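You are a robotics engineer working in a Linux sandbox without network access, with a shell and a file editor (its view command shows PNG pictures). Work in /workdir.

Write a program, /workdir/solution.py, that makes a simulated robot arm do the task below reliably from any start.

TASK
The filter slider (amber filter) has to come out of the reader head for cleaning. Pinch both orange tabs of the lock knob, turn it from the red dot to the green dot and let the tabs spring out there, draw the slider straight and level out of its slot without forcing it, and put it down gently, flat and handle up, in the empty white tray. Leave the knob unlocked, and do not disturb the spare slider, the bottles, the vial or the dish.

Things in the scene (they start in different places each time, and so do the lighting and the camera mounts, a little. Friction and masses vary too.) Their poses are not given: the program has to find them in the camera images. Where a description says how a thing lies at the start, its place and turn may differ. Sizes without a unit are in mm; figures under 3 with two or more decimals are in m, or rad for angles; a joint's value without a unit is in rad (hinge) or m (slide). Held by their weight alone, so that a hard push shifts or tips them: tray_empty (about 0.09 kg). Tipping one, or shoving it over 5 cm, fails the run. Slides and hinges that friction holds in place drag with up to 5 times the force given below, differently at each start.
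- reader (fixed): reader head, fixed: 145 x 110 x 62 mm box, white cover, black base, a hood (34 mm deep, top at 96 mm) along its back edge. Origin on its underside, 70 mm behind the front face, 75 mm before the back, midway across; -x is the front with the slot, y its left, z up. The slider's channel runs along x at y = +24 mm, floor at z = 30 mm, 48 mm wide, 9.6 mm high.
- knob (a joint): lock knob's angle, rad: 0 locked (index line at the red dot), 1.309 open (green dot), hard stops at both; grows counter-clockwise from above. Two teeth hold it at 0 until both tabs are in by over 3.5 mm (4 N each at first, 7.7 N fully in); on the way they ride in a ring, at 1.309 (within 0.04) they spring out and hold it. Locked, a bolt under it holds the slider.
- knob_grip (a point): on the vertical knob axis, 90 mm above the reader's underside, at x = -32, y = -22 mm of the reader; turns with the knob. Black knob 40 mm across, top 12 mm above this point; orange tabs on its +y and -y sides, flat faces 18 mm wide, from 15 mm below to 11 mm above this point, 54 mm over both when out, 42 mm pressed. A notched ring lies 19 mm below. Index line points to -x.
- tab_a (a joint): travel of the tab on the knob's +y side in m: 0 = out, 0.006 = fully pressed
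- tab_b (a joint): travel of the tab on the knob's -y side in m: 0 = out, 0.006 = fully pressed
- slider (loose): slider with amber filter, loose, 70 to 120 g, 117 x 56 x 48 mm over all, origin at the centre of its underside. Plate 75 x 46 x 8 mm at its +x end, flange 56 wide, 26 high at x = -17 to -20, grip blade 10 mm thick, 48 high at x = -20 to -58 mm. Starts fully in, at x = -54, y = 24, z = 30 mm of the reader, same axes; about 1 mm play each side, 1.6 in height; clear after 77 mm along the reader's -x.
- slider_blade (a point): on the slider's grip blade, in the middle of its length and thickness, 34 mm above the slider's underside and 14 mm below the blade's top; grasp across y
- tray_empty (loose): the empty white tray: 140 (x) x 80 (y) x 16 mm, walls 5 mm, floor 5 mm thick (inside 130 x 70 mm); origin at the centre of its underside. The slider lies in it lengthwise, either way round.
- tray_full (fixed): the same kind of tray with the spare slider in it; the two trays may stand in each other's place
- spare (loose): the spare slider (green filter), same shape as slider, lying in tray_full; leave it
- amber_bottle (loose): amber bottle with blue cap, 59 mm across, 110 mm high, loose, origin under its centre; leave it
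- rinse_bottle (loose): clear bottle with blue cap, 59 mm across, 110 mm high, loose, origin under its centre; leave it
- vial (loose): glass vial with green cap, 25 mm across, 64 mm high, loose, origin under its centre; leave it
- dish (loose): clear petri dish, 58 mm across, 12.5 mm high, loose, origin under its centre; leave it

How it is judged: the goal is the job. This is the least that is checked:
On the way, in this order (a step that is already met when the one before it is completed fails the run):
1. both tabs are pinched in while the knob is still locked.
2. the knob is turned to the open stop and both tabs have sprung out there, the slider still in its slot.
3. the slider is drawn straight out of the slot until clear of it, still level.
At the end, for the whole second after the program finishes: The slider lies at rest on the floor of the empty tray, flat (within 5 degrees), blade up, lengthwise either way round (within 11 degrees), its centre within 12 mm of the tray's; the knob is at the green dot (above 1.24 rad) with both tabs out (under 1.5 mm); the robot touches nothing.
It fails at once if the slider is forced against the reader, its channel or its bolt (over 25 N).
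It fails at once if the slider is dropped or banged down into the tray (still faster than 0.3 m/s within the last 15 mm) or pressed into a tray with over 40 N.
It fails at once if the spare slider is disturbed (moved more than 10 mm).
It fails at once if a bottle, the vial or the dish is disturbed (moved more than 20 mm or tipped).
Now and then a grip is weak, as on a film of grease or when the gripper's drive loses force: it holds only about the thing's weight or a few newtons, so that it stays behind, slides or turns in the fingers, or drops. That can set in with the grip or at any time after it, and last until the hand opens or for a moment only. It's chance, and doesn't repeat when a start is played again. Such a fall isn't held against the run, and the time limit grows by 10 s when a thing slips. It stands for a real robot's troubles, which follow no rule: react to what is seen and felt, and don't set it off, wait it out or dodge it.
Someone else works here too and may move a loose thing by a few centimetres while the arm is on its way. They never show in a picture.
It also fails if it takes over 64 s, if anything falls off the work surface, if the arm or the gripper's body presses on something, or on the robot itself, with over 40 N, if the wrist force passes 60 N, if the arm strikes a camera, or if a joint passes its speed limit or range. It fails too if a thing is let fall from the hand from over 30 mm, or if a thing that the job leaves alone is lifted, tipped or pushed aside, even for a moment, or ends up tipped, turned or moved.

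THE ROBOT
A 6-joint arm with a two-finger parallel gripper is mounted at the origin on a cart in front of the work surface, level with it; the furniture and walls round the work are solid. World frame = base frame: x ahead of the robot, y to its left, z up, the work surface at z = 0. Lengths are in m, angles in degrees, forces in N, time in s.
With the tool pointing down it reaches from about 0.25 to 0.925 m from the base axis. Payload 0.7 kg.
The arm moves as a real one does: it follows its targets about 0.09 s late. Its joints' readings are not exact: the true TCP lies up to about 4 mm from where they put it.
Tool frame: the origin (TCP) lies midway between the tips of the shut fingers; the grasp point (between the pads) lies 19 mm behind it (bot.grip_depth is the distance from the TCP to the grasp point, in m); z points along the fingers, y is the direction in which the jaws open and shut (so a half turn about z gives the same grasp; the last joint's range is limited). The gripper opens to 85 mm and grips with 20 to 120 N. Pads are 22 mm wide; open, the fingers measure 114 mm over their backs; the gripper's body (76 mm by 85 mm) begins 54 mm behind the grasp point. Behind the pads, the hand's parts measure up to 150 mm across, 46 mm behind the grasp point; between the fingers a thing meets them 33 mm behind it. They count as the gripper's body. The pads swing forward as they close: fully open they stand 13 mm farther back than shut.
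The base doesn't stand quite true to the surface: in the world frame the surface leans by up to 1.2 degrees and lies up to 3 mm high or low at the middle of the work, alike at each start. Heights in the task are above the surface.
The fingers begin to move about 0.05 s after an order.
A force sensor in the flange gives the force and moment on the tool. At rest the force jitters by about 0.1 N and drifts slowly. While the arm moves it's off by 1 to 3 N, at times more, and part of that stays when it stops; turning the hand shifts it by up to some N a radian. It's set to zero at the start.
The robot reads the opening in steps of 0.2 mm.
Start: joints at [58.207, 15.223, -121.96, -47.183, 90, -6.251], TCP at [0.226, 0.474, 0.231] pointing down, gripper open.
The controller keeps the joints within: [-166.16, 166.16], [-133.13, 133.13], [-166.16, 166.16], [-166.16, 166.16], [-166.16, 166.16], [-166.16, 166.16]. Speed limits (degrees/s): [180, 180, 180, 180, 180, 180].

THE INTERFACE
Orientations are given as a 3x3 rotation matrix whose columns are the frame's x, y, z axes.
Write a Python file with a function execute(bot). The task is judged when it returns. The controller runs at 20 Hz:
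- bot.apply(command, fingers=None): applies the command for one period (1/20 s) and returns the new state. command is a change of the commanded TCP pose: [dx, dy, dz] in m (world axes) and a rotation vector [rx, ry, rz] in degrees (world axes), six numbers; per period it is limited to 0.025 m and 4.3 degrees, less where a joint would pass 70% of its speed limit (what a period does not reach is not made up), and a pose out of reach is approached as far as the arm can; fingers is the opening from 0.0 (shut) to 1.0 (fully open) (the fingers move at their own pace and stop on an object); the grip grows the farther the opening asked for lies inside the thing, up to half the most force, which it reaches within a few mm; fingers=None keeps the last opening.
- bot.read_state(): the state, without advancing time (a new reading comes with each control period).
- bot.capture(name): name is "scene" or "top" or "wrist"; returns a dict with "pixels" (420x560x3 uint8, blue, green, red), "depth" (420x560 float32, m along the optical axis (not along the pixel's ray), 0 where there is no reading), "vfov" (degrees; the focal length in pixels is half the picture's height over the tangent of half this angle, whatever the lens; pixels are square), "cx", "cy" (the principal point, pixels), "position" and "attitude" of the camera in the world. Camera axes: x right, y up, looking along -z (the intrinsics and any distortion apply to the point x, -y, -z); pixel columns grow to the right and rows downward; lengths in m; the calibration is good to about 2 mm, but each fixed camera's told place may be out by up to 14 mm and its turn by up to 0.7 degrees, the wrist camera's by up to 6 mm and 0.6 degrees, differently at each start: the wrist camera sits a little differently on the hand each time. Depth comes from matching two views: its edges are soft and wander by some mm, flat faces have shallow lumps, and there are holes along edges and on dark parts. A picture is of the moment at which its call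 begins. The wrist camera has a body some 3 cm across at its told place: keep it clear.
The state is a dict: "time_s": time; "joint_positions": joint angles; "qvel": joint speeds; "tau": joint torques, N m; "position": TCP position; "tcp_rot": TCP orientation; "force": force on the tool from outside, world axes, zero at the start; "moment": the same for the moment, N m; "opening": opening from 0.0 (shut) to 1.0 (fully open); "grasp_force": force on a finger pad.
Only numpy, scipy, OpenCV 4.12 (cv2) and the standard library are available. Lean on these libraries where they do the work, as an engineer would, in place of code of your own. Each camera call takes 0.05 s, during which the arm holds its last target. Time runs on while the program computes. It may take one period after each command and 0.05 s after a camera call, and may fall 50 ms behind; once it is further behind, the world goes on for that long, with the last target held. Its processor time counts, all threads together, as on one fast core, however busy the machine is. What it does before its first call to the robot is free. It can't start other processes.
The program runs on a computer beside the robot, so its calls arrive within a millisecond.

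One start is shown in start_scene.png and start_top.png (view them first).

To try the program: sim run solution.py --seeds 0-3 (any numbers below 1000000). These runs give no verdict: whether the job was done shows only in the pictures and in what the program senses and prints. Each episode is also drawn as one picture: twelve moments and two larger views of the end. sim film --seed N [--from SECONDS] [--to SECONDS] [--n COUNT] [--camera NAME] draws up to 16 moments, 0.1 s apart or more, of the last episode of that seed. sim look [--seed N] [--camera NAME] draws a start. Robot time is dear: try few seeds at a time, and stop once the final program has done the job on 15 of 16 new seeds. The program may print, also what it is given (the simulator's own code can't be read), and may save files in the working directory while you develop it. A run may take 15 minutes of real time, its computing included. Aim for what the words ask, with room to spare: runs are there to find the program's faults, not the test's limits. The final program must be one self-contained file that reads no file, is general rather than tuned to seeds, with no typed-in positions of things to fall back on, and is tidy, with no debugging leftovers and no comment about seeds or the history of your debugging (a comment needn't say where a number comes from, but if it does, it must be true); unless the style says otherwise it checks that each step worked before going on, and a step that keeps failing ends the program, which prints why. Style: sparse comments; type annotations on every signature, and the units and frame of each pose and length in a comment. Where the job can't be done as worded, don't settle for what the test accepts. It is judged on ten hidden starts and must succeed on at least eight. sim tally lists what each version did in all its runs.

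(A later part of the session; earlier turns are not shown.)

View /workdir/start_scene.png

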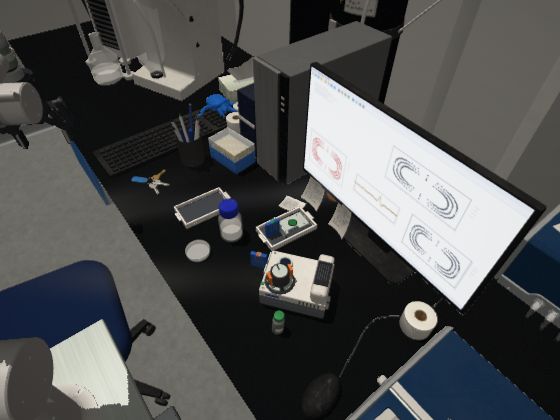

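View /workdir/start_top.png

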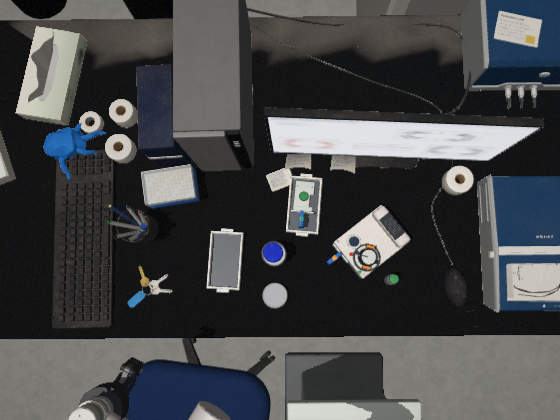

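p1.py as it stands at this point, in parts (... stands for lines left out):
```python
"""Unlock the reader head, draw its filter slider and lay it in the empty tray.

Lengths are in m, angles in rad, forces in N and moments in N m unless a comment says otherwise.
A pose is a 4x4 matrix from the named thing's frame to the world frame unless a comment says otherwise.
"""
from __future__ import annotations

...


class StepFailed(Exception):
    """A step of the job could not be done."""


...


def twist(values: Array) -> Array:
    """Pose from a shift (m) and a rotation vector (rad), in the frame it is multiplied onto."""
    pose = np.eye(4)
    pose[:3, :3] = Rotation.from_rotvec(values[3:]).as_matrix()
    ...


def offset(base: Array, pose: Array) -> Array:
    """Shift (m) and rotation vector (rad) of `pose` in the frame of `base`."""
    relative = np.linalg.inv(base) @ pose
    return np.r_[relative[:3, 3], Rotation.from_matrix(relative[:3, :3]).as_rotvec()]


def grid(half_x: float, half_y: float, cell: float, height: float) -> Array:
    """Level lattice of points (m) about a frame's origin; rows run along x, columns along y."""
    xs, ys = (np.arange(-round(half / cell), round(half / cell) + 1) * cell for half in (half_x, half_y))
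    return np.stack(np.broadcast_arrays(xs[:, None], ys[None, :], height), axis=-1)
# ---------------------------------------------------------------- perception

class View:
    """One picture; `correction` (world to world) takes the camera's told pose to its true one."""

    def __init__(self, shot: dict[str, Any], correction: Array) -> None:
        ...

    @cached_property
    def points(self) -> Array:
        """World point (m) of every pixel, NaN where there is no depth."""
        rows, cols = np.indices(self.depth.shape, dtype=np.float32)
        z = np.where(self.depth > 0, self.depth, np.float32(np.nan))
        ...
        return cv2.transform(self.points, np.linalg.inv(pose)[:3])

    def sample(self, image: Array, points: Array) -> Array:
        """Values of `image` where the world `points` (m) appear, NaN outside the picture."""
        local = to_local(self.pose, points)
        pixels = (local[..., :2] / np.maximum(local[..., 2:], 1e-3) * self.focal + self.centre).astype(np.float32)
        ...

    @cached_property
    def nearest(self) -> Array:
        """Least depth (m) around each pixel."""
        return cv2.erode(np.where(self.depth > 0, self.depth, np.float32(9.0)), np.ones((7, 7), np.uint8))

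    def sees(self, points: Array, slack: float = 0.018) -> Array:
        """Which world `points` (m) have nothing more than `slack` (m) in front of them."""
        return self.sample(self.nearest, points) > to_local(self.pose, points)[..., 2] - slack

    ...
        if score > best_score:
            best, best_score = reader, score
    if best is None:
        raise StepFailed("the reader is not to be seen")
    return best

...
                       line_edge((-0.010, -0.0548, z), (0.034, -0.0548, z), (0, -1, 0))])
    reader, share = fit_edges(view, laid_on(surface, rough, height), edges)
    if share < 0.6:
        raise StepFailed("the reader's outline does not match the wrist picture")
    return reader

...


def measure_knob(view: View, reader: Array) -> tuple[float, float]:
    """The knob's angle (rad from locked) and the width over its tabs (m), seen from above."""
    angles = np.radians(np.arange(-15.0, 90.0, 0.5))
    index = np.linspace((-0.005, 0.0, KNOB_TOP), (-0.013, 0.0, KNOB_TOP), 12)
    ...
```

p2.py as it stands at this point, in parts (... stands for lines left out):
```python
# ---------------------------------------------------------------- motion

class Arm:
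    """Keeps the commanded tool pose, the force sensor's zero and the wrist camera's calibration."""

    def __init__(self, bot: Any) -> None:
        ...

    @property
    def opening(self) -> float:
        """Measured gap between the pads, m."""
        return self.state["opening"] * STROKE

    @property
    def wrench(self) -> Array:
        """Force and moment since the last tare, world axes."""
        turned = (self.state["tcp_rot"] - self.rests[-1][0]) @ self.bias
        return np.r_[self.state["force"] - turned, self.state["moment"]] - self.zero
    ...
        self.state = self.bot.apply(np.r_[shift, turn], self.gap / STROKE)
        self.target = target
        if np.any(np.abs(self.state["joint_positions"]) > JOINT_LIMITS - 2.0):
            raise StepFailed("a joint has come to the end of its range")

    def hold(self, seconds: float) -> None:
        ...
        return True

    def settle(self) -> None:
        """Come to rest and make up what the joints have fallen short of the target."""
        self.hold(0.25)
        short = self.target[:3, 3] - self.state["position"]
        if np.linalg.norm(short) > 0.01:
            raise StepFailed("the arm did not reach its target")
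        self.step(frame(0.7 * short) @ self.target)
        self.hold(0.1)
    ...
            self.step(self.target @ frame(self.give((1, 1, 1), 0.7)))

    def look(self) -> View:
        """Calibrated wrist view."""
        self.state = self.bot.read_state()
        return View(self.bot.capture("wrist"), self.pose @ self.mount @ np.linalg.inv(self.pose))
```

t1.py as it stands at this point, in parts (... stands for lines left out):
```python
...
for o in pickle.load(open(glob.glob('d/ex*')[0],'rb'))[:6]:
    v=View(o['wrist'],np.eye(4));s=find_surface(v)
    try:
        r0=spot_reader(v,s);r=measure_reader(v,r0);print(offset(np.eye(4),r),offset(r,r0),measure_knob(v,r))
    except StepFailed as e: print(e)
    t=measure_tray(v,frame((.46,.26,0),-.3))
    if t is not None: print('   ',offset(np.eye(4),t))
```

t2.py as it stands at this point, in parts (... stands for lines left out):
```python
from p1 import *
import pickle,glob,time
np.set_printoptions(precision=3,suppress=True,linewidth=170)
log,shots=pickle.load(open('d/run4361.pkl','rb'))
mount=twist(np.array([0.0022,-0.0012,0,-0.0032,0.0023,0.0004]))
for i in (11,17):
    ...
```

```bash
cd /workdir; cat > solution.py <<'E'
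"""Unlock the reader head, draw its filter slider and lay it in the empty tray.

Units are m, rad, N, N m and s unless a comment says otherwise. A pose is a 4x4 matrix that takes
the named thing's frame to the world frame, unless a comment names another frame.
"""
from __future__ import annotations

from functools import cached_property
from itertools import permutations, product
from typing import Any, Callable

import cv2
import numpy as np
from numpy.typing import ArrayLike
from scipy import ndimage
from scipy.optimize import least_squares
from scipy.spatial.transform import Rotation

Array = np.ndarray

PERIOD = 0.05  # s
STROKE = 0.085  # m between the open pads
JOINT_LIMITS = np.array([166.16, 133.13, 166.16, 166.16, 166.16, 166.16])  # degrees
POINT_DOWN = np.diag([1.0, -1.0, -1.0, 1.0])  # tool pose in an upright frame with the same x axis
FIRM_GRIP = 15.0  # N on a pad
BUMP = 15.0  # N on the tool

# Reader frame, m and rad.
READER_BOX = np.array([[-0.070, -0.055, 0.0], [0.075, 0.055, 0.062]])  # low and high corner
COVER_TOP = 0.062
KNOB_GRIP = np.array([-0.032, -0.022, 0.090])
KNOB_LOCKED_YAW = np.radians(-50.0)
KNOB_OPEN = 1.309
SLIDER_HOME = np.array([-0.054, 0.024, 0.030])
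SLIDER_CLEAR = 0.077
DRAW_LENGTH = SLIDER_CLEAR + 0.003  # short, because a bottle may stand right behind

# Knob frame (origin at the grip point), m.
KNOB_TOP = 0.0125
CAP_RADIUS = 0.0166
TAB_TOP = 0.011
TABS_OUT = 0.054
TABS_IN = 0.042

# Slider frame, m.
SLIDER_HALF = np.array([0.0585, 0.028])
BLADE_THICKNESS = 0.010
BLADE_LABEL = np.array([-0.039, 0.0, 0.0485])  # amber mark on the blade's top
BLADE_TCP = np.array([-0.033, 0.0, 0.027])  # high and forward, which keeps the hand off the bottles
BLADE_PINCH = np.array([-0.033, 0.0, 0.038])  # middle of the patch that the pads hold
FILTER = np.array([0.022, 0.0, 0.0085])
FILTER_RADIUS = 0.010

# Tray frame, m.
TRAY_HALF = np.array([0.070, 0.040])
TRAY_WALL = 0.005
TRAY_FLOOR = 0.005
TRAY_RIM = 0.016

# Heights above the work surface or above a thing, m.
HEADROOM = 0.015
HOVER = TRAY_RIM + HEADROOM  # the carried slider's underside
LOOK_HEIGHT = 0.140  # the TCP of the empty hand, clear of the bottles


class StepFailed(Exception):
    """A step of the job could not be done."""


# ---------------------------------------------------------------- geometry

def twist(values: ArrayLike) -> Array:
    """Pose from a shift (m) and a rotation vector (rad), in the frame it is multiplied onto."""
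    pose = np.eye(4)
    pose[:3, :3] = Rotation.from_rotvec(values[3:]).as_matrix()
    pose[:3, 3] = values[:3]
    return pose


def frame(place: ArrayLike = (0.0, 0.0, 0.0), yaw: float = 0.0) -> Array:
    """Pose at `place` (m), turned about z by `yaw` (rad), in the frame it is multiplied onto."""
    return twist(np.r_[place, 0.0, 0.0, yaw])


def offset(base: Array, pose: Array) -> Array:
    """Shift (m) and rotation vector (rad) of `pose` in the frame of `base`."""
    relative = np.linalg.inv(base) @ pose
    return np.r_[relative[:3, 3], Rotation.from_matrix(relative[:3, :3]).as_rotvec()]


def to_world(pose: Array, points: Array) -> Array:
    """Points (m) from the frame of `pose` to the world."""
    return points @ pose[:3, :3].T + pose[:3, 3]


def to_local(pose: Array, points: Array) -> Array:
    """Points (m) from the world to the frame of `pose`."""
    return (points - pose[:3, 3]) @ pose[:3, :3]


def yaw_in(base: Array, pose: Array) -> float:
    """Heading (rad) of the x axis of `pose` in the frame of `base`."""
    return float(np.arctan2(pose[:3, 0] @ base[:3, 1], pose[:3, 0] @ base[:3, 0]))


def tilt_in(base: Array, pose: Array) -> float:
    """Angle (rad) between the z axes of two world poses."""
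    return float(np.arccos(np.clip(base[:3, 2] @ pose[:3, 2], -1.0, 1.0)))


def laid_on(plane: Array, pose: Array, height: float = 0.0) -> Array:
    """World `pose` made level with the xy plane of the world pose `plane`, `height` (m) above it."""
    x, y, _ = to_local(plane, pose[:3, 3])
    return plane @ frame((x, y, height), yaw_in(plane, pose))


def grid(half_x: float, half_y: float, cell: float, height: float) -> Array:
    """Level lattice of points (m) about a frame's origin; rows run along x, columns along y."""
    xs, ys = (np.linspace(-half, half, 2 * round(half / cell) + 1) for half in (half_x, half_y))
    return np.stack(np.broadcast_arrays(xs[:, None], ys[None, :], height), axis=-1)


GRIP = frame(BLADE_TCP) @ POINT_DOWN  # tool pose in the slider frame


# ---------------------------------------------------------------- perception

class View:
    """One picture; `correction` (world to world) takes the camera's told pose to its true one."""

    def __init__(self, shot: dict[str, Any], correction: Array) -> None:
        told = frame(shot["position"])
        told[:3, :3] = shot["attitude"]
        self.pose = correction @ told @ POINT_DOWN  # camera in the world: x right, y down, z ahead
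        self.depth = shot["depth"]  # m along the camera's z
        self.centre = np.array([shot["cx"], shot["cy"]])  # pixels
        self.focal = self.depth.shape[0] / 2 / np.tan(np.radians(shot["vfov"]) / 2)  # pixels
        self.grey = cv2.cvtColor(shot["pixels"], cv2.COLOR_BGR2GRAY).astype(np.float32)
        hsv = cv2.cvtColor(shot["pixels"], cv2.COLOR_BGR2HSV)
        self.orange = cv2.inRange(hsv, (6, 90, 55), (30, 255, 255)) > 0
        self.blue = cv2.inRange(hsv, (95, 110, 40), (122, 255, 255)) > 0

    @cached_property
    def points(self) -> Array:
        """World point (m) of every pixel, NaN where there is no depth."""
        rows, cols = np.indices(self.depth.shape, dtype=np.float32)
        z = np.where(self.depth > 0, self.depth, np.float32(np.nan))
        cx, cy, focal = np.float32([*self.centre, self.focal])
        return cv2.transform(cv2.merge([(cols - cx) * z / focal, (rows - cy) * z / focal, z]), self.pose[:3])

    @cached_property
    def nearest(self) -> Array:
        """Least depth (m) around each pixel."""
        return cv2.erode(np.where(self.depth > 0, self.depth, np.float32(9.0)), np.ones((7, 7), np.uint8))

    def points_in(self, pose: Array) -> Array:
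        """Point (m) of every pixel in the frame of `pose`."""
        return cv2.transform(self.points, np.linalg.inv(pose)[:3])

    def sample(self, image: Array, points: Array) -> Array:
        """Values of `image` where the world `points` (m) appear, NaN outside the picture."""
        local = to_local(self.pose, points)
        pixels = local[..., :2] / np.maximum(local[..., 2:], 1e-3) * self.focal + self.centre
        values = cv2.remap(image.astype(np.float32), pixels.astype(np.float32).reshape(len(points), -1, 2),
                           None, cv2.INTER_LINEAR, borderValue=np.nan)
        return values.reshape(points.shape[:-1])

    def sees(self, points: Array, slack: float = 0.018) -> Array:
        """Which world `points` (m) have nothing more than `slack` (m) in front of them."""
        return self.sample(self.nearest, points) > to_local(self.pose, points)[..., 2] - slack

    def on_plane(self, pixel: Array, plane: Array, height: float) -> Array:
        """Where a pixel's ray is `height` above the world pose `plane`, in that frame, m."""
        camera = np.linalg.inv(plane) @ self.pose
        ray = camera[:3, :3] @ np.r_[(pixel - self.centre) / self.focal, 1.0]
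        return camera[:3, 3] + ray * (height - camera[2, 3]) / ray[2]


def find_surface(view: View) -> Array:
    """World pose of the work surface, with its origin under the robot's base."""
    points = view.points[::4, ::4]
    points = points[np.abs(points[..., 2]) < 0.035]
    if len(points) < 100:
        raise StepFailed("the work surface is not in view")
    terms = np.c_[points[:, :2], np.ones(len(points))]
    error = np.abs(points[:, 2] - np.percentile(points[:, 2], 35))
    for _ in range(8):
        keep = error <= 3.5 * np.percentile(error, 35)
        slope = np.linalg.lstsq(terms[keep], points[keep, 2], rcond=None)[0]
        error = np.abs(terms @ slope - points[:, 2])
    return twist((0.0, 0.0, slope[2], slope[1], -slope[0], 0.0))


def line_edge(start: ArrayLike, end: ArrayLike, darker: ArrayLike) -> Array:
    """Edge samples, each a point (m) and the direction to the darker side, in the model's frame."""
    points = np.linspace(start, end, int(np.linalg.norm(np.subtract(end, start)) / 0.002))
    return np.c_[points, np.tile(darker, (len(points), 1))]


def edge_errors(change: Array, terms: Array, seen: Array) -> Array:
    """Misfit (m) of the edges after a `change` of x, y (m) and yaw (rad) in the model's frame."""
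    return np.r_[terms @ change - seen, 0.05 * change[:2]]


def fit_edges(view: View, pose: Array, edges: Array) -> tuple[Array, float]:
    """Slide and turn a world `pose` onto the picture's edges; also the share of edges that match."""
    share = 0.0
    for reach in (0.006, 0.003, 0.002):  # m searched to either side
        steps, pitch = np.linspace(-reach, reach, 41, retstep=True)
        across = to_world(pose, edges[:, None, :3] + edges[:, None, 3:] * steps[:, None])
        fall = -np.nan_to_num(ndimage.gaussian_filter1d(view.sample(view.grey, across), 0.0005 / pitch, order=1))
        seen = steps[fall.argmax(axis=1)]
        found = view.sees(across[:, 20]) & (fall.max(axis=1) / pitch > 8000.0) & (np.abs(seen) < reach)
        if found.sum() < 20:
            return pose, 0.0
        x, y, _, nx, ny, _ = edges[found].T
        terms = np.c_[nx, ny, x * ny - y * nx]
        change = least_squares(edge_errors, np.zeros(3), args=(terms, seen[found]),
                               loss="soft_l1", f_scale=0.0005, x_scale="jac", gtol=None, ftol=1e-4).x
        pose = pose @ frame((change[0], change[1], 0.0), change[2])
        share = float(np.sum(np.abs(terms @ change - seen[found]) < 0.001) / len(edges))
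    return pose, share


def spot_reader(view: View) -> Array:
    """Rough world pose of the locked reader: two orange tabs with the cover and the blade in place."""
    surface = find_surface(view)
    _, _, stats, centres = cv2.connectedComponentsWithStats(view.orange.astype(np.uint8))
    tabs = [view.on_plane(centre, surface, KNOB_GRIP[2] + 0.008)
            for centre in centres[1:][stats[1:, cv2.CC_STAT_AREA] >= 8]]
    cover = grid(0.012, 0.044, 0.004, COVER_TOP) + (0.018, 0.0, 0.0)  # reader frame, m
    blade = grid(0.020, 0.016, 0.002, 0.0) + SLIDER_HOME + BLADE_LABEL
    like_cover = (np.abs(view.points_in(surface)[..., 2] - COVER_TOP) < 0.015) & (view.grey > 70)
    best, best_score = None, 1.1
    for left, right in permutations(tabs, 2):
        across = left - right
        if not 0.038 < np.linalg.norm(across) < 0.058:
            continue
        yaw = np.arctan2(-across[0], across[1]) - KNOB_LOCKED_YAW
        reader = laid_on(surface, surface @ frame((left + right) / 2, yaw) @ frame(-KNOB_GRIP))
        score = np.mean(view.sample(like_cover, to_world(reader, cover)) > 0.5)
        score += min(1.0, 8.0 * np.mean(view.sample(view.blue, to_world(reader, blade)) > 0.5))
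        if score > best_score:
            best, best_score = reader, score
    if best is None:
        raise StepFailed("the reader is not to be seen")
    return best


def measure_reader(view: View) -> Array:
    """World pose of the locked reader in a wrist view, from the cover's sides and the knob's cap."""
    turn = np.linspace(0.0, 2 * np.pi, 60, endpoint=False)
    outward = np.c_[np.cos(turn), np.sin(turn), np.zeros_like(turn)]
    y, z = READER_BOX[1, 1], COVER_TOP - 0.001  # reader frame, m
    edges = np.vstack([np.c_[KNOB_GRIP + (0.0, 0.0, KNOB_TOP) + CAP_RADIUS * outward, outward],
                       line_edge((-0.062, y, z), (0.034, y, z), (0, 1, 0)),
                       line_edge((-0.010, -y, z), (0.034, -y, z), (0, -1, 0))])
    reader, share = fit_edges(view, spot_reader(view), edges)
    if share < 0.6:
        raise StepFailed("the reader's outline does not match the wrist picture")
    return reader


def knob_pose(reader: Array, angle: float) -> Array:
    """World pose of the knob's grip point at `angle` (rad from locked)."""
    return reader @ frame(KNOB_GRIP, KNOB_LOCKED_YAW + angle)


def measure_knob(view: View, reader: Array) -> tuple[float, float]:
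    """The knob's angle (rad from locked) and the width over its tabs (m), seen from above."""
    angles = np.radians(np.arange(-30.0, 105.0, 0.5))
    index = np.linspace((-0.006, 0.0, KNOB_TOP), (-0.013, 0.0, KNOB_TOP), 12)  # knob frame, m
    light = np.log(view.sample(view.grey, np.array([to_world(knob_pose(reader, a), index) for a in angles])) + 10)
    line = ndimage.black_tophat(light, size=(61, 1)).mean(axis=1)
    angle = angles[ndimage.gaussian_filter1d(line, 6).argmax()]
    strip = grid(0.005, 0.034, 0.0002, TAB_TOP)  # knob frame, m
    orange = view.sample(view.orange, to_world(knob_pose(reader, angle), strip)).mean(axis=0) > 0.5
    return float(angle), float(np.ptp(strip[0, orange, 1])) if orange.any() else 0.0


def find_label(view: View, reader: Array) -> Array | None:
    """World point (m) of the blade's amber mark, while the slider is in line with its slot."""
    rows, cols = np.nonzero(view.orange)
    x, y, z = (to_local(reader, view.points[rows, cols]) - SLIDER_HOME - BLADE_LABEL).T
    near = (x > -0.100) & (x < 0.012) & (np.abs(y) < 0.012) & (np.abs(z) < 0.020)
    if near.sum() < 25:
        return None
    middle = np.array([np.percentile(along[near], (5, 95)).mean() for along in (cols, rows)])
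    height = SLIDER_HOME[2] + BLADE_LABEL[2] + np.percentile(z[near], 70)
    return to_world(reader, view.on_plane(middle, reader, height))


def find_filters(view: View) -> list[tuple[Array, Array]]:
    """World centre (m) and upward normal of each filter-sized amber disc that lies in a flat plate."""
    count, labels, stats, centres = cv2.connectedComponentsWithStats(view.orange.astype(np.uint8))
    discs = []
    for blob in range(1, count):
        left, top, width, height, area = stats[blob]
        if area < 60:
            continue
        window = np.s_[max(top - height, 0):top + 2 * height, max(left - width, 0):left + 2 * width]
        valid = view.depth[window] > 0
        points, amber = view.points[window][valid], labels[window][valid] == blob
        if amber.sum() < 40:
            continue
        distance = np.linalg.norm(points - np.median(points[amber], axis=0), axis=1)
        if not 0.75 < np.percentile(distance[amber], 90) / FILTER_RADIUS < 1.25:
            continue
        around = points[(distance > 0.012) & (distance < 0.028) & (view.grey[window][valid] > 60) & ~amber]
        flat = points[distance < 0.014]
        for _ in range(3):
            middle = flat.mean(axis=0)
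            normal = np.linalg.eigh(np.cov(flat.T))[1][:, 0]
            flat = around[np.abs((around - middle) @ normal) < 0.002]
            if len(flat) < amber.sum():
                break
        else:
            eye = view.pose[:3, 3]
            ray = view.pose[:3, :3] @ np.r_[(centres[blob] - view.centre) / view.focal, 1.0]
            discs.append((eye + ray * ((middle - eye) @ normal) / (ray @ normal), -normal * np.sign(ray @ normal)))
    return discs


def slider_pose(centre: Array, up: Array, ahead: Array) -> Array:
    """World pose of the slider from its filter's world centre (m) and its z and rough x directions."""
    pose = frame(centre)
    pose[:3, :3] = Rotation.align_vectors([up, ahead], [(0, 0, 1), (1, 0, 0)], [np.inf, 1.0])[0].as_matrix()
    return pose @ frame(-FILTER)


def find_loose_slider(view: View) -> Array | None:
    """World pose of the slider where it lies free, from its filter and the top of its blade."""
    coloured = view.points[view.blue | view.orange]
    for centre, up in find_filters(view):
        rise = (coloured - centre) @ up
        spokes = coloured - centre - rise[:, None] * up
        on_blade = np.abs(rise - (BLADE_LABEL - FILTER)[2]) < 0.004
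        on_blade &= np.abs(np.linalg.norm(spokes, axis=1) - (FILTER - BLADE_LABEL)[0]) < 0.020
        if on_blade.sum() > 40:
            return slider_pose(centre, up, -np.median(spokes[on_blade], axis=0))
    return None


def find_held_slider(view: View, tool: Array) -> Array | None:
    """World pose of the slider between the pads of the tool at the world pose `tool`."""
    for centre, up in find_filters(view):
        local = to_local(tool, centre)
        if abs(local[1]) < 0.012 and np.linalg.norm(local) < 0.100:
            return slider_pose(centre, up, np.cross(up, tool[:3, 1]))
    return None


def spot_tray(view: View, around: Array, reach: ArrayLike, empty: bool) -> tuple[Array, float]:
    """Rough world pose and score of the best tray rim within `reach` (x, y in m) of the pose `around`."""
    cell, radius = 0.0025, 0.090  # m
    lattice = grid(reach[0] + radius, reach[1] + radius, cell, TRAY_RIM - 0.002)
    world = to_world(around, lattice)
    light = np.log(np.nan_to_num(view.sample(view.grey, world)) + 20)
    thin = cv2.morphologyEx(light, cv2.MORPH_TOPHAT, cv2.getStructuringElement(cv2.MORPH_ELLIPSE, (7, 7)))
    ridge = np.clip(thin / 0.2 - 0.5, 0, 1) * (light > np.log(90)) * view.sees(world)
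    contents = ridge + 10 * np.nan_to_num(view.sample(view.blue, world)) if empty else 0.5 * ridge
    outside = (np.abs(grid(radius, radius, cell, 0.0)[..., :2]) - TRAY_HALF).max(axis=-1)
    rim = np.exp(-((outside + TRAY_WALL / 2) / cell) ** 2).astype(np.float32)
    floor = (outside < -0.012).astype(np.float32)
    middle = len(rim) // 2
    best, best_score = around, -np.inf
    for degrees in range(-90, 90, 3):
        turn = cv2.getRotationMatrix2D((middle, middle), degrees, 1.0)
        on_rim, on_floor = (cv2.matchTemplate(image, cv2.warpAffine(part / part.sum(), turn, part.shape), cv2.TM_CCORR)
                            for image, part in ((ridge, rim), (contents, floor)))
        _, score, _, (col, row) = cv2.minMaxLoc(on_rim - on_floor)
        if score > best_score:
            x, y, _ = lattice[row + middle, col + middle]
            best, best_score = around @ frame((x, y, 0.0), np.radians(degrees)), score
    return best, best_score


def measure_tray(view: View, rough: Array) -> tuple[Array, float]:
    """World pose of the tray near the world pose `rough` in a wrist view; also the share of it that matches."""
    tray, _ = spot_tray(view, laid_on(find_surface(view), rough), (0.06, 0.06), empty=False)
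    camera = to_local(tray, view.pose[:3, 3])
    edges = []
    for out in np.array([[1.0, 0, 0], [-1.0, 0, 0], [0, 1.0, 0], [0, -1.0, 0]]):
        outer = np.abs(out[:2]) @ TRAY_HALF  # tray frame, m
        along = np.r_[np.abs(out[1::-1]) * (TRAY_HALF - 0.008), 0.0]
        # A wall that faces the camera ends at its foot, one that faces away at its top.
        faces_camera = camera @ out > outer
        outline = out * outer + (0, 0, 0.0 if faces_camera else TRAY_RIM)
        inline = out * (outer - TRAY_WALL) + (0, 0, TRAY_RIM if faces_camera else TRAY_FLOOR)
        edges += [line_edge(outline - along, outline + along, out), line_edge(inline - along, inline + along, -out)]
    return fit_edges(view, tray, np.vstack(edges))


def calibrate(tools: list[Array], readers: list[Array]) -> tuple[Array, Array]:
    """The wrist camera's mounting error (tool frame) and the reader's world pose that fit all sightings."""
    def errors(values: Array) -> Array:
        mount, reader = twist(values[:6]), readers[-1] @ twist(values[6:])
        misses = [offset(reader, tool @ mount @ np.linalg.inv(tool) @ seen) for tool, seen in zip(tools, readers)]
        return np.r_[np.ravel(misses / np.repeat([0.0002, 0.0005], 3)), values[:6] / np.repeat([0.004, 0.007], 3)]

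    best = least_squares(errors, np.zeros(12), method="lm").x
    return twist(best[:6]), readers[-1] @ twist(best[6:])


# ---------------------------------------------------------------- planning

class Terrain:
    """Least safe height (m) over each cell of the work surface, in the frame of the world pose `surface`."""

    CELL = 0.0025  # m
    HALF = 0.9  # m from the robot's base to the map's border
    MARGINS = 6  # cells of sideways room

    def __init__(self, views: list[View], surface: Array, reader: Array, slider: Array) -> None:
        """The first view is from before the arm came in; in the others it holds the slider at the world pose given."""
        self.surface = surface
        size = 2 * round(self.HALF / self.CELL) + 1
        heights = np.full((size, size), -1.0, np.float32)
        for view in views:
            points = view.points_in(surface)
            z = cv2.medianBlur(np.nan_to_num(points[..., 2], nan=-1.0), 3)
            use = (z > -0.02) & (view.depth > 0)
            if view is not views[0]:
                use &= ndimage.maximum_filter(z, 15) < 0.130
                use &= np.linalg.norm(view.points[..., :2] - slider[:2, 3], axis=-1) > 0.095
            # Depth misses low and thin things: trays and the dish are bright, a slider's blade is blue.
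            z = np.maximum.reduce([z, (view.grey > 150) * TRAY_RIM, view.blue * (TRAY_FLOOR + BLADE_LABEL[2])])
            np.maximum.at(heights, self.cells(points[use]), z[use].astype(np.float32))
        table = cv2.morphologyEx((heights >= 0).astype(np.uint8), cv2.MORPH_CLOSE, np.ones((17, 17), np.uint8))
        self.brink = cv2.erode(table, np.ones((17, 17), np.uint8)) == 0
        heights = cv2.dilate(heights, self.disc(2))
        self.paint(heights, reader, READER_BOX[0] - 0.018, READER_BOX[1] + 0.018, 0.0)
        self.paint(heights, reader, SLIDER_HOME + BLADE_LABEL - (0.036, 0.022, 0), SLIDER_HOME + (0, 0.022, 0), 0.0)
        self.paint(heights, reader, *READER_BOX, COVER_TOP)
        self.paint(heights, reader, READER_BOX[0] + (0.008, 0, 0), READER_BOX[1], KNOB_GRIP[2] + KNOB_TOP)
        safe = np.where(heights > 0.012, heights + HEADROOM, 0.0).astype(np.float32)
        self.safe = np.stack([cv2.dilate(safe, self.disc(cells)) for cells in range(self.MARGINS + 1)])

    @staticmethod
    def disc(cells: int) -> Array:
        return cv2.getStructuringElement(cv2.MORPH_ELLIPSE, (2 * cells + 1, 2 * cells + 1))

    def cells(self, points: Array) -> tuple[Array, Array]:
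        """Map rows and columns of `points` (surface frame, m)."""
        index = np.rint((np.clip(points[..., :2], -self.HALF, self.HALF) + self.HALF) / self.CELL).astype(np.int32)
        return index[..., 0], index[..., 1]

    def paint(self, heights: Array, pose: Array, low: Array, high: Array, height: float) -> None:
        """Set a rectangle, given by two corners (m) in the frame of the world `pose`, to `height` (m)."""
        corners = np.array([[low[0], low[1], 0], [high[0], low[1], 0], [high[0], high[1], 0], [low[0], high[1], 0]])
        rows, cols = self.cells(to_local(self.surface, to_world(pose, corners)))
        cv2.fillConvexPoly(heights, np.c_[cols, rows], float(height))

    @staticmethod
    def underside(held: Array) -> tuple[Array, int]:
        """Points (m, upright frame at the TCP) under slider and hand, and how many are the slider's.

        `held` is the slider's pose in the tool frame.
        """
        slider = to_world(POINT_DOWN @ held, grid(*SLIDER_HALF, 0.014, 0.0).reshape(-1, 3))
        hand = [grid(0.012, 0.022, 0.02, 0.0), grid(0.014, 0.045, 0.02, 0.028), grid(0.019, 0.068, 0.02, 0.052),
                grid(0.040, 0.044, 0.03, 0.070), grid(0.018, 0.018, 0.02, 0.125) + (0.070, -0.014, 0.0)]
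        return np.vstack([slider] + [part.reshape(-1, 3) for part in hand]), len(slider)

    def route(self, start: Array, goal: Array, held: Array) -> list[Array]:
        """World tool poses along the lowest, least crowded curve from over `start` to over `goal`.

        `held` is the slider's pose in the tool frame.
        """
        body, of_slider = self.underside(held)
        first, last = (to_local(self.surface, pose[:3, 3]) * (1, 1, 0) for pose in (start, goal))
        turn = yaw_in(start @ POINT_DOWN, goal)
        span = np.linalg.norm(last - first)
        t = np.linspace(0.0, 1.0, int((span + 0.05 * abs(turn)) / 0.010) + 3)
        side = np.cross((0.0, 0.0, 1.0), last - first)
        room = np.minimum(np.minimum(t, 1 - t) * span / (2 * self.CELL), self.MARGINS).astype(int)[:, None]
        routes = []
        for pace in (t, t ** 2, 1 - (1 - t) ** 2):
            yaws = yaw_in(self.surface, start) + turn * pace
            turned = body @ Rotation.from_rotvec(np.outer(yaws, (0, 0, 1))).as_matrix().transpose(0, 2, 1)
            for early, late in product(np.linspace(-0.6, 0.6, 7), repeat=2):
                bulge = 3 * t * (1 - t) * (early * (1 - t) + late * t)
                path = first + np.outer(t, last - first) + np.outer(bulge, side)
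                rows, cols = self.cells(path[:, None] + turned)
                under = self.safe[room, rows, cols]
                length = np.linalg.norm(np.diff(path, axis=0), axis=1).sum()
                need = np.maximum((under - body[:, 2]).max(axis=1), HOVER + BLADE_TCP[2])
                path[:, 2] = np.minimum(np.maximum.accumulate(need), np.maximum.accumulate(need[::-1])[::-1])
                cost = length + 2.0 * need.max() + 2.0 * path[:, 2].mean()
                cost += 0.3 * np.mean(under[:, :of_slider] > 0) + 5.0 * self.brink[rows, cols][:, :of_slider].mean()
                routes.append((cost, len(routes), path, yaws))
        _, _, path, yaws = min(routes)
        if path[:, 2].max() > 0.30:
            raise StepFailed("there is no room for the hand on the way to the tray")
        path[:, 2] = ndimage.uniform_filter1d(ndimage.maximum_filter1d(path[:, 2], 7), 5, mode="nearest")
        return [self.surface @ frame(place, yaw) @ POINT_DOWN for place, yaw in zip(path, yaws)]

    def clear_spot(self, near: Array) -> Array | None:
        """World pose for the slider on bare surface, as close to the level world pose `near` as there is one."""
        body, of_slider = self.underside(np.linalg.inv(GRIP))
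        body = body + BLADE_TCP
        shifts = grid(0.15, 0.15, 0.01, 0.0).reshape(-1, 3)  # frame of `near`, m
        rows, cols = self.cells(to_local(self.surface, to_world(near, shifts[:, None] + body)))
        clear = (self.safe[3, rows, cols] <= body[:, 2] + 0.001).all(axis=1)
        shifts = shifts[clear & ~self.brink[rows, cols][:, :of_slider].any(axis=1)]
        return near @ frame(shifts[np.linalg.norm(shifts, axis=1).argmin()]) if len(shifts) else None


# ---------------------------------------------------------------- motion

class Arm:
    """Keeps the commanded tool pose, the force sensor's zero and the wrist camera's calibration."""

    def __init__(self, bot: Any) -> None:
        self.bot = bot
        self.state = bot.read_state()
        self.target = self.pose  # commanded tool pose, world
        self.gap = STROKE  # m, commanded between the pads
        self.mount = np.eye(4)  # takes the wrist camera's told pose to its true one, tool frame
        self.rests = [(self.state["tcp_rot"], np.zeros(3))]  # tool attitude and world force at each tare
        self.bias = np.zeros(3)  # N, tool frame: the part of the sensor's error that turns with the hand
        self.zero = np.zeros(6)  # N and N m, world axes

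    @property
    def pose(self) -> Array:
        """Measured tool pose, world."""
        pose = frame(self.state["position"])
        pose[:3, :3] = self.state["tcp_rot"]
        return pose

    @property
    def opening(self) -> float:
        """Measured gap between the pads, m."""
        return self.state["opening"] * STROKE

    @property
    def wrench(self) -> Array:
        """Force and moment since the last tare, world axes."""
        turned = (self.state["tcp_rot"] - self.rests[-1][0]) @ self.bias
        return np.r_[self.state["force"] - turned, self.state["moment"]] - self.zero

    def bumped(self) -> bool:
        return bool(np.linalg.norm(self.wrench[:3]) > BUMP)

    def touched(self) -> bool:
        return bool(self.wrench[2] > 4.0)

    def grips(self, width: float) -> bool:
        """Whether the pads press firmly on something about `width` (m) wide."""
        return self.state["grasp_force"] > FIRM_GRIP and -0.005 < self.opening - width < 0.003

    def step(self, target: Array) -> None:
        """One period towards the world tool pose `target`."""
        shift = target[:3, 3] - self.target[:3, 3]
        turn = Rotation.from_matrix(target[:3, :3] @ self.target[:3, :3].T).as_rotvec(degrees=True)
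        self.state = self.bot.apply(np.r_[shift, turn], float(self.gap / STROKE))
        self.target = target
        if np.any(np.abs(self.state["joint_positions"]) > JOINT_LIMITS - 2.0):
            raise StepFailed("a joint has come to the end of its range")

    def hold(self, seconds: float) -> None:
        for _ in range(round(seconds / PERIOD)):
            self.step(self.target)

    def move(self, *goals: Array, speed: float = 0.3, stop: Callable[[], bool] | None = None) -> bool:
        """Eased move through world tool poses at a peak `speed` (m/s); False if `stop` ended it."""
        poses = [self.target, *goals]
        changes = np.array([offset(a, b) for a, b in zip(poses, goals)])
        distances, angles = np.linalg.norm(changes[:, :3], axis=1), np.linalg.norm(changes[:, 3:], axis=1)
        marks = np.r_[0.0, np.cumsum(np.maximum(distances / speed, angles / 1.3) + 1e-9)]
        seconds = max(np.pi / 2 * marks[-1], 2.0 * np.sqrt(distances.sum()), 0.8 * np.sqrt(angles.sum()))
        for phase in np.linspace(0.0, np.pi, int(seconds / PERIOD) + 2)[1:]:
            progress = np.interp(marks[-1] * (1 - np.cos(phase)) / 2, marks, np.arange(len(marks)))
            leg = min(int(progress), len(goals) - 1)
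            self.step(poses[leg] @ twist(changes[leg] * (progress - leg)))
            if stop is not None and stop():
                return False
        return True

    def halt(self) -> None:
        """Take back the part of the command that the arm has not yet followed."""
        self.step(frame(np.clip(self.state["position"] - self.target[:3, 3], -0.014, 0.014)) @ self.target)
        self.hold(0.2)

    def rise(self, height: float) -> None:
        """Go straight up until the TCP is at the world `height` (m)."""
        if height > self.target[2, 3]:
            self.move(frame((0.0, 0.0, height - self.target[2, 3])) @ self.target)

    def settle(self) -> None:
        """Come to rest and make up what the joints have fallen short of the target."""
        self.hold(0.25)
        short = self.target[:3, 3] - self.state["position"]  # world, m
        if np.linalg.norm(short) > 0.01:
            raise StepFailed("the arm did not reach its target")
        self.step(frame(0.7 * short) @ self.target)
        self.hold(0.1)

    def tare(self) -> None:
        readings = []
        for _ in range(3):
            self.step(self.target)
            readings.append(np.r_[self.state["force"], self.state["moment"]])
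        self.zero = np.mean(readings, axis=0)
        self.rests.append((self.state["tcp_rot"], self.zero[:3]))
        turns = np.vstack([attitude - self.state["tcp_rot"] for attitude, _ in self.rests] + [0.1 * np.eye(3)])
        shifts = np.concatenate([force - self.zero[:3] for _, force in self.rests] + [np.zeros(3)])
        self.bias = np.linalg.lstsq(turns, shifts, rcond=None)[0]

    def give(self, deadband: float) -> Array:
        """One period's shift (m, tool frame) that yields to force beyond `deadband` (N)."""
        force = self.wrench[:3] @ self.target[:3, :3]
        return np.clip(2e-5 * (force - np.clip(force, -deadband, deadband)), -0.0004, 0.0004)

    def grasp(self, tool: Array, width: float, squeeze_to: float) -> bool:
        """Come down to the world pose `tool` round a thing `width` (m) wide, and close to `squeeze_to` (m).

        The fingers close slowly so that the hand can centre itself. False if they met something on the way down.
        """
        self.gap = width + 0.016
        self.move(tool @ frame((0.0, 0.0, -0.036)))
        self.hold(0.1)
        self.tare()
        if not self.move(tool, speed=0.07, stop=lambda: self.wrench[2] > 7.0):
            self.halt()
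            return False
        self.gap = width + 0.008
        self.settle()
        self.tare()
        for gap in np.r_[np.arange(width + 0.006, squeeze_to, -0.0006), [squeeze_to] * 5]:
            self.gap = gap
            self.step(self.target @ frame(self.give(0.7)))
        return True

    def release(self, gap: float) -> None:
        """Open gradually to `gap` (m)."""
        for between in np.linspace(self.gap, gap, 10):
            self.gap = between
            self.step(self.target)
        self.hold(0.15)

    def look(self) -> View:
        """Calibrated wrist view."""
        self.state = self.bot.read_state()
        return View(self.bot.capture("wrist"), self.pose @ self.mount @ np.linalg.inv(self.pose))


# ---------------------------------------------------------------- the job

class Job:
    """The steps of the job and what is known of the scene; the poses kept here are in the world frame."""

    def __init__(self, bot: Any) -> None:
        self.arm = Arm(bot)
        shot = bot.capture("top")
        told = View(shot, np.eye(4))
        rough = spot_reader(told)
        self.reader = self.survey_reader(rough)
        self.surface = laid_on(self.reader, np.eye(4))
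        # The knob and the surface, as the wrist camera sees them, tie the top camera to the arm.
        knob_by_top, knob_by_wrist = (pose @ frame(KNOB_GRIP, yaw_in(pose, np.eye(4))) for pose in (rough, self.reader))
        self.top_correction = knob_by_wrist @ np.linalg.inv(knob_by_top)
        self.overview = View(shot, self.top_correction)
        # The search covers the part of the surface that lies ahead of the robot within its reach.
        self.tray, score = spot_tray(self.overview, self.surface @ frame((0.55, 0.0, 0.0)), (0.3, 0.6), empty=True)
        if score < 0.35:
            raise StepFailed("the empty tray is not to be seen")

    def survey_reader(self, rough: Array) -> Array:
        """World pose of the reader, seen from two headings, which also calibrates the wrist camera."""
        tools, readers = [], []
        for yaw in (-KNOB_LOCKED_YAW, KNOB_LOCKED_YAW):
            stand = frame((-0.025, -0.005, LOOK_HEIGHT + 0.010), yaw) @ frame((-0.050, 0.010, 0.0))  # reader frame
            self.arm.move(rough @ stand @ POINT_DOWN, speed=0.45)
            self.arm.hold(0.2)
            self.arm.tare()
            try:
                readers.append(measure_reader(self.arm.look()))
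            except StepFailed:
                self.arm.move(self.arm.target @ frame((-0.015, 0.0, -0.040)))
                self.arm.hold(0.3)
                readers.append(measure_reader(self.arm.look()))
            tools.append(self.arm.pose)
        self.arm.mount, reader = calibrate(tools, readers)
        return reader

    def look_from(self, stand: Array) -> View:
        """Wrist view with the TCP at the upright world pose `stand`, reached by rising first."""
        self.arm.rise(stand[2, 3] - 0.010)
        self.arm.move(stand @ POINT_DOWN)
        self.arm.hold(0.25)
        return self.arm.look()

    def look_at_reader(self) -> View:
        """Wrist view from straight over the knob."""
        return self.look_from(self.reader @ frame((-0.098, -0.004, LOOK_HEIGHT)))

    def unlock(self) -> None:
        angle = 0.0
        for _ in range(4):
            tool = knob_pose(self.reader, angle) @ frame((0.0, 0.0, -0.011)) @ POINT_DOWN
            self.arm.move(laid_on(self.surface, tool, LOOK_HEIGHT - 0.010) @ POINT_DOWN)
            if self.arm.grasp(tool, TABS_OUT, TABS_IN - 0.004) and self.arm.grips(TABS_IN):
                self.turn_knob(KNOB_OPEN - angle)
            self.arm.release(TABS_OUT + 0.014)
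            angle, width = measure_knob(self.look_at_reader(), self.reader)
            if angle > KNOB_OPEN - 0.1 and width > TABS_OUT - 0.002:
                return
            angle = float(np.clip(angle, 0.0, KNOB_OPEN))
            print(f"The knob is at {angle:.2f} rad, {1000 * width:.0f} mm over its tabs: not latched open.")
        raise StepFailed("the knob would not latch at the green dot")

    def turn_knob(self, expected: float) -> None:
        """Turn the pinched knob until its stop is felt, about `expected` (rad) ahead, or the grip fails."""
        arm, turned, drag = self.arm, 0.0, []
        while turned < expected + 0.10 and arm.grips(TABS_IN) and np.linalg.norm(arm.wrench[:3]) < 2 * BUMP:
            advance = min(0.006 + 0.3 * turned, 0.035, max(0.005, 0.2 * (expected - 0.03 - turned)))
            arm.step(arm.target @ frame(arm.give(1.5), -advance))
            turned += advance
            drag.append(-arm.wrench[5])
            if drag[-1] > 1.5 or (turned > expected - 0.06 and drag[-1] > np.median(drag) + 0.25):
                break
        arm.hold(0.1)

    def travel(self, slider: Array) -> float:
        """How far (m, along the reader's -x) the slider at the world pose given is drawn."""
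        return float(SLIDER_HOME[0] - to_local(self.reader, slider[:3, 3])[0])

    def slider_in_slot(self, view: View) -> Array | None:
        """World pose of the slider if it sticks in its slot, where it sags once it is well out."""
        label = find_label(view, self.reader)
        if label is None:
            return None
        travel, side, sag = SLIDER_HOME + BLADE_LABEL - to_local(self.reader, label)  # reader frame, m
        if travel > SLIDER_CLEAR - 0.004 or abs(side) > 0.006:
            return None
        lip = np.r_[READER_BOX[0, 0], SLIDER_HOME[1:]]  # reader frame, m
        lever = lip[0] - (SLIDER_HOME[0] + BLADE_LABEL[0] - travel)
        pitch, yaw = (-max(sag, 0.0) / lever, side / lever) if travel > 0.020 else (0.0, 0.0)
        travel = travel + pitch * BLADE_LABEL[2] if travel > 0.002 else 0.0
        return self.reader @ twist(np.r_[lip, 0.0, pitch, yaw]) @ frame(SLIDER_HOME - lip - (travel, 0.0, 0.0))

    def draw(self, slider: Array) -> bool:
        """Draw the slider, gripped at the world pose given, clear of its slot; False if it needs a new grip."""
        arm = self.arm
        held = np.linalg.inv(arm.pose) @ slider  # tool frame
        label = find_label(arm.look(), self.reader)
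        if label is None:
            return False
        label_in_hand = to_local(arm.pose, label)
        level = self.reader @ frame(SLIDER_HOME - (self.travel(slider), 0.0, 0.0))
        arm.move(level @ np.linalg.inv(slider) @ arm.target, speed=0.02, stop=arm.bumped)
        lag = 0.0  # m that the slider has stayed behind in the fingers
        for _ in range(14):
            left = DRAW_LENGTH + lag - self.travel(arm.target @ held)
            if left < 0.0005:
                arm.hold(0.2)
                left = DRAW_LENGTH + lag - self.travel(arm.pose @ held)
                if left < 0.0008:
                    return True
            for _ in range(7):
                arm.step(arm.target @ frame(arm.give(2.0) * (0, 1, 1) - (min(left, 0.0115) / 7, 0.0, 0.0)))
                if arm.bumped():
                    arm.halt()
                    print("The slider binds in its slot.")
                    return False
            label = find_label(arm.look(), self.reader)
            if label is None:
                return self.travel(arm.pose @ held) > SLIDER_CLEAR - 0.010 + lag
            slip = to_local(arm.pose, label) - label_in_hand  # tool frame, m
            slipping = np.linalg.norm(slip) > 0.003 or not arm.grips(BLADE_THICKNESS)
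            lag = max(slip[0], 0.0) if slipping or slip[0] > 0.001 else 0.0
            slot_holds_it = self.travel(arm.target @ held) - lag < SLIDER_CLEAR - 0.016
            if (slipping and slot_holds_it) or lag > 0.015:
                print("The slider slips in the fingers while in its slot.")
                arm.hold(0.2)
                return False
        return False

    def held_slider(self) -> Array | None:
        """The slider's pose in the tool frame, or None if the hand has lost it."""
        if self.arm.opening < BLADE_THICKNESS / 2:
            return None
        slider = find_held_slider(self.arm.look(), self.arm.pose)
        if slider is None:
            slider = find_held_slider(self.arm.look(), self.arm.pose)
        return None if slider is None else np.linalg.inv(self.arm.pose) @ slider

    def carry(self, terrain: Terrain, site: Array, held: Array) -> bool:
        """Bring the slider (`held`, tool frame) over the world pose `site`; False if it slips or bumps."""
        arm = self.arm
        was_firm, next_look = arm.grips(BLADE_THICKNESS), 0.0

        def in_trouble() -> bool:
            nonlocal next_look
            if arm.bumped() or (was_firm and not arm.grips(BLADE_THICKNESS)):
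                return True
            if arm.state["time_s"] < next_look:
                return False
            next_look = arm.state["time_s"] + 0.28
            now = self.held_slider()
            return now is None or np.linalg.norm(to_world(now, FILTER) - to_world(held, FILTER)) > 0.006

        route = terrain.route(arm.target, site @ GRIP, held)
        arrived = arm.move(*route, speed=0.22, stop=in_trouble)
        if arm.bumped():
            arm.halt()
        arm.hold(0.2)
        return arrived

    def descend_to_hover(self, held: Array) -> None:
        """Sink until the slider (`held`, tool frame) is just above a tray's rim, where it hides least of it."""
        excess = self.lowest(self.arm.target @ held, self.surface) - HOVER
        if excess > 0.003:
            if not self.arm.move(self.arm.target @ frame((0.0, 0.0, excess)), speed=0.12, stop=self.arm.bumped):
                self.arm.halt()
            self.arm.hold(0.2)

    @staticmethod
    def lowest(slider: Array, base: Array) -> float:
        """Height (m) of the lower end of the slider's underside in the frame of `base`; both are world poses."""
        ends = np.outer((-1.0, 1.0), (SLIDER_HALF[0], 0.0, 0.0))
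        return float(to_local(base, to_world(slider, ends))[:, 2].min())

    def deliver(self) -> None:
        """Set the held slider down in the tray or, if it slips far from there, on bare surface for a new grip."""
        arm, terrain, slipped = self.arm, None, False
        for _ in range(12):
            held = self.held_slider()
            if held is None:
                print("The slider has dropped from the fingers.")
                return
            if terrain is None:
                views = [self.overview, View(arm.bot.capture("top"), self.top_correction)]
                terrain = Terrain(views, self.surface, self.reader, arm.pose @ held)
                continue
            shift = np.linalg.norm(to_world(GRIP @ held, FILTER) - FILTER)
            if not slipped and (shift > 0.008 or not arm.grips(BLADE_THICKNESS)):
                print("The slider slips in the fingers.")
                slipped = True
            below = laid_on(self.surface, arm.target @ np.linalg.inv(GRIP))
            to_tray = np.linalg.norm(offset(below, self.tray)[:2])
            spot = terrain.clear_spot(below) if slipped else None
            if spot is not None and np.linalg.norm(offset(below, spot)[:2]) < to_tray - 0.05:
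                if self.carry(terrain, spot, held) and self.lower(spot):
                    return
            elif self.carry(terrain, self.tray, held):
                self.descend_to_hover(held)
                if self.tray_is_below() and self.lower(self.tray @ frame((0.0, 0.0, TRAY_FLOOR))):
                    return
        raise StepFailed("the slider could not be brought down in the tray")

    def tray_is_below(self) -> bool:
        """Update the tray's world pose from the hover; True if it is well seen and about where it was expected."""
        tray, share = measure_tray(self.arm.look(), self.tray)
        if share < 0.15:
            tray, _ = spot_tray(View(self.arm.bot.capture("top"), self.top_correction), self.tray, (0.1, 0.1), True)
        moved = np.linalg.norm(offset(self.tray, tray)[:2])
        self.tray = tray
        return share > 0.35 and moved < 0.008

    def lower(self, site: Array) -> bool:
        """Lower the slider until it rests at the world pose `site`; False if something is in the way."""
        arm = self.arm
        tip = np.array([SLIDER_HALF[0], 0.0, 0.0])  # slider frame, m
        arm.tare()
        for _ in range(8):
            held = self.held_slider()
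            if held is None:
                return True
            slider = arm.pose @ held
            height, droop = self.lowest(slider, site), offset(site, slider)[4]
            if height > 0.006:
                tool = laid_on(site, site, to_local(site, arm.target[:3, 3])[2]) @ POINT_DOWN
                miss = to_local(site, to_world(tool @ held, tip)) - tip
                tool = tool @ frame((-miss[0] - 0.008 * np.sin(droop), 0.0, 0.0))
                arm.move(tool, speed=0.1)
                if not arm.move(tool @ frame((0.0, 0.0, height - 0.003)), speed=0.05, stop=arm.touched):
                    arm.halt()
                    if self.lowest(arm.pose @ held, site) > 0.006:
                        arm.move(tool)
                        return False
            elif droop > 0.06:
                self.lay_flat(slider, site, tip)
            else:
                if not arm.move(arm.target @ frame((0.0, 0.0, 0.010)), speed=0.012, stop=arm.touched):
                    arm.halt()
                return True
            arm.hold(0.15)
        return True

    def lay_flat(self, slider: Array, site: Array, tip: Array) -> None:
        """Swing a drooping slider down about its `tip` (slider frame, m), so that it turns level in a light grip."""
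        arm = self.arm
        pinch = to_world(arm.pose @ np.linalg.inv(GRIP), BLADE_PINCH)  # world, m
        flat = laid_on(site, slider @ frame(tip)) @ frame(-tip)
        shift = to_world(flat, to_local(slider, pinch)) - pinch
        arm.gap = BLADE_THICKNESS - 0.001
        if not arm.move(frame(shift) @ arm.target, speed=0.05, stop=arm.bumped):
            arm.halt()

    def find_slider(self) -> tuple[Array, bool, View]:
        """Look round the place where the hand let go: the slider's world pose, whether it is in the slot, the view."""
        below = laid_on(self.surface, self.arm.target)
        for back, height in ((0.035, LOOK_HEIGHT), (0.070, 0.230), (0.140, 0.230)):  # m
            view = self.look_from(below @ frame((-back, 0.0, height)))
            slider = self.slider_in_slot(view)
            if slider is not None:
                return slider, True, view
            slider = find_loose_slider(view)
            if slider is None:
                continue
            if tilt_in(self.surface, slider) > 0.5:
                raise StepFailed("the slider has fallen so that its blade cannot be gripped from above")
            if height > LOOK_HEIGHT or np.linalg.norm(offset(below, slider @ frame(BLADE_TCP))[:2]) > 0.025:
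                view = self.look_from(laid_on(self.surface, slider) @ frame((-0.070, 0.0, LOOK_HEIGHT)))
                closer = find_loose_slider(view)
                slider = slider if closer is None else closer
            return slider, False, view
        raise StepFailed("the slider is lost from sight or lies on its side")

    def lies_in_tray(self, slider: Array, view: View) -> bool:
        """Whether the slider, at the world pose given, lies flat and lengthwise on the tray's floor."""
        tray, share = measure_tray(view, self.tray)
        if share > 0.35:
            self.tray = tray
        x, y, z = to_local(self.tray, slider[:3, 3])  # tray frame, m
        return (np.hypot(x, y) < 0.010 and abs(z - TRAY_FLOOR) < 0.003 and tilt_in(self.tray, slider) < 0.06
                and abs(np.sin(yaw_in(self.tray, slider))) < 0.16)

    def transfer(self) -> None:
        arm = self.arm
        slider, in_slot = self.reader @ frame(SLIDER_HOME), True
        for _ in range(5):
            arm.move(laid_on(self.surface, slider @ GRIP, LOOK_HEIGHT - 0.010) @ POINT_DOWN)
            if not (arm.grasp(slider @ GRIP, BLADE_THICKNESS, 0.004) and arm.grips(BLADE_THICKNESS)):
                print("The fingers have no firm hold of the blade.")
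            elif not in_slot:
                arm.move(frame((0.0, 0.0, 0.020)) @ arm.target, speed=0.06)
                self.deliver()
            elif self.draw(slider):
                self.deliver()
            arm.release(BLADE_THICKNESS + 0.012)
            slider, in_slot, view = self.find_slider()
            if not in_slot and self.lies_in_tray(slider, view):
                return
        raise StepFailed("the slider is not in the tray after five grips")


def execute(bot: Any) -> None:
    cv2.setNumThreads(1)
    try:
        job = Job(bot)
        job.unlock()
        job.transfer()
    except StepFailed as reason:
        print(f"Stopped: {reason}.")
    else:
        print("Done: the knob is latched open and the slider lies in the tray.")
E
cat > dbg.py <<'E'

def _spy(name, fmt):
    f=globals()[name]
    def g(*a,**k):
        r=f(*a,**k); print('  ',name,fmt(r,*a)); return r
    globals()[name]=g
_spy('calibrate',lambda r,*a:(offset(np.eye(4),r[0]),offset(np.eye(4),r[1])))
_spy('measure_knob',lambda r,*a:np.array(r))
_spy('measure_tray',lambda r,v,ro:(offset(ro,r[0]),round(r[1],2)))
_l=Job.lies_in_tray
def _l2(s,sl,v):
    r=_l(s,sl,v);print('   final',offset(s.tray,sl));s.arm.bot.capture('top');s.arm.bot.capture('scene');return r
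Job.lies_in_tray=_l2
_i=Job.survey_reader
def _i2(s,r): s.arm.bot.capture('scene'); return _i(s,r)
Job.survey_reader=_i2
E
cat > t3.py <<'E'
from solution import *
import pickle,time
cv2.setNumThreads(1)
np.set_printoptions(precision=4,suppress=True,linewidth=170)
log,shots=pickle.load(open('d/run4361.pkl','rb'))
mount=twist(np.array([0.0022,-0.0012,0,-0.0032,0.0023,0.0004]));R=twist([0.5097,0.0316,0.0054,-0.005,0.0034,-0.9802])
for i,(n,c,s) in enumerate(shots):
    if n!='wrist':continue
    t=time.process_time()
    T=frame(s['position']);T[:3,:3]=s['tcp_rot'];v=View(c,T@mount@np.linalg.inv(T))
    l=find_label(v,R);h=find_held_slider(v,T);t=time.process_time()-t;f=find_loose_slider(v)
    print(i,round(t,3),l if l is None else (to_local(R,l),to_local(T,l)),h if h is None else offset(T@POINT_DOWN,h),f if f is None else offset(T@POINT_DOWN,f))
    if i<5:print(measure_knob(v,R))
    if i<3:print(offset(R,measure_reader(v)))
    if i>10:r=measure_tray(v,frame((.45,.26,0),-.3));print('     ',offset(np.eye(4),r[0]),r[1])
t=time.process_time();v=View(shots[0][1],np.eye(4));S=R@frame(SLIDER_HOME-(.08,0,0));te=Terrain([v,View(shots[0][1],np.eye(4))],laid_on(R,np.eye(4)),R,S);print(time.process_time()-t)
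r=te.route(S@GRIP,frame((.45,.26,0),-.3)@GRIP,np.linalg.inv(GRIP));print(time.process_time()-t,np.array(r)[::3,:3,3],te.clear_spot(laid_on(R,S)))
E
python3 t3.py
```

```text
1 0.011 (array([-0.0934,  0.0227,  0.0781]), array([ 0.0179, -0.0594,  0.0769])) None None
(0.0, 0.055400000000000005)
[ 0.     -0.0006 -0.0005 -0.001   0.0064  0.0026]
2 0.007 (array([-0.094 ,  0.0239,  0.0776]), array([-0.0188,  0.0426,  0.0735])) None None
(-0.026179938779914945, 0.0536)
[ 0.0001  0.0003 -0.0002 -0.0018 -0.0025  0.0004]
3 0.007 (array([-0.0947,  0.0236,  0.0765]), array([-0.0189,  0.0431,  0.0746])) None None
(-0.017453292519943295, 0.0536)
4 0.007 (array([-0.0937,  0.0228,  0.0782]), array([ 0.0004, -0.0152,  0.0536])) None None
(1.3526301702956054, 0.054400000000000004)
5 0.011 (array([-0.0931,  0.0227,  0.0791]), array([ 0.0002,  0.0013, -0.0336])) None None
6 0.01 (array([-0.1096,  0.0222,  0.0795]), array([ 0.0006,  0.0014, -0.0338])) None None
7 0.009 (array([-0.1336,  0.0226,  0.0795]), array([ 0.0003,  0.0013, -0.0335])) [ 0.0358 -0.0006 -0.0157  0.006   0.0029 -0.    ] [ 0.0358 -0.0007 -0.0157  0.006   0.0029  0.0056]
8 0.008 (array([-0.1574,  0.0226,  0.0798]), array([ 0.0005,  0.0014, -0.0338])) [ 0.0393 -0.0007 -0.0156  0.0039  0.0025 -0.    ] [ 0.0393 -0.0009 -0.0156  0.004   0.0024  0.0089]
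9 0.01 (array([-0.1816,  0.0224,  0.0796]), array([ 0.0004,  0.0015, -0.0336])) [ 0.0393 -0.0007 -0.0156  0.0053  0.0032 -0.    ] [ 0.0393 -0.0009 -0.0156  0.0053  0.0032  0.0072]
10 0.009 (array([-0.185 ,  0.0226,  0.0797]), array([ 0.0005,  0.0014, -0.0338])) [ 0.0393 -0.0008 -0.0156  0.0033  0.0031 -0.    ] [ 0.0393 -0.0011 -0.0156  0.0033  0.0031  0.0142]
11 0.01 None [ 0.0391 -0.0008 -0.0156  0.0056  0.003  -0.    ] [ 0.0391 -0.0008 -0.0156  0.0056  0.0031 -0.0027]
      [ 0.4873  0.2444  0.0041 -0.0006  0.0086 -0.3456] 0.2579787234042553
12 0.009 None [ 0.0391 -0.0008 -0.0157  0.0047  0.0026 -0.    ] [ 0.0391 -0.0009 -0.0157  0.0047  0.0026  0.0005]
      [ 0.4811  0.2466  0.0047 -0.0006  0.0086 -0.3368] 0.3271276595744681
13 0.01 None [ 0.0391 -0.0008 -0.0157  0.0049  0.0028 -0.    ] [ 0.0391 -0.0006 -0.0157  0.0049  0.0029 -0.009 ]
      [ 0.447   0.2579  0.0053 -0.0007  0.0089 -0.3357] 0.7074468085106383
16 0.01 None [ 0.0392 -0.0011 -0.0155  0.003  -0.0001  0.    ] [ 0.0392 -0.001  -0.0155  0.003  -0.0001 -0.0052]
      [ 0.4469  0.2578  0.0055 -0.0007  0.009  -0.3357] 0.7845744680851063
17 0.007 None None [ 0.0418  0.0015 -0.1229  0.003  -0.0061  0.014 ]
      [ 0.4475  0.2588  0.0047 -0.0006  0.009  -0.3353] 0.7473404255319149
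0.06936038300000003
0.08604311700000022 [[0.437  0.1838 0.0657]
 [0.4399 0.2037 0.0656]
 [0.4363 0.2222 0.0656]
 [0.4294 0.24   0.0655]
 [0.4222 0.2578 0.0654]] None
```

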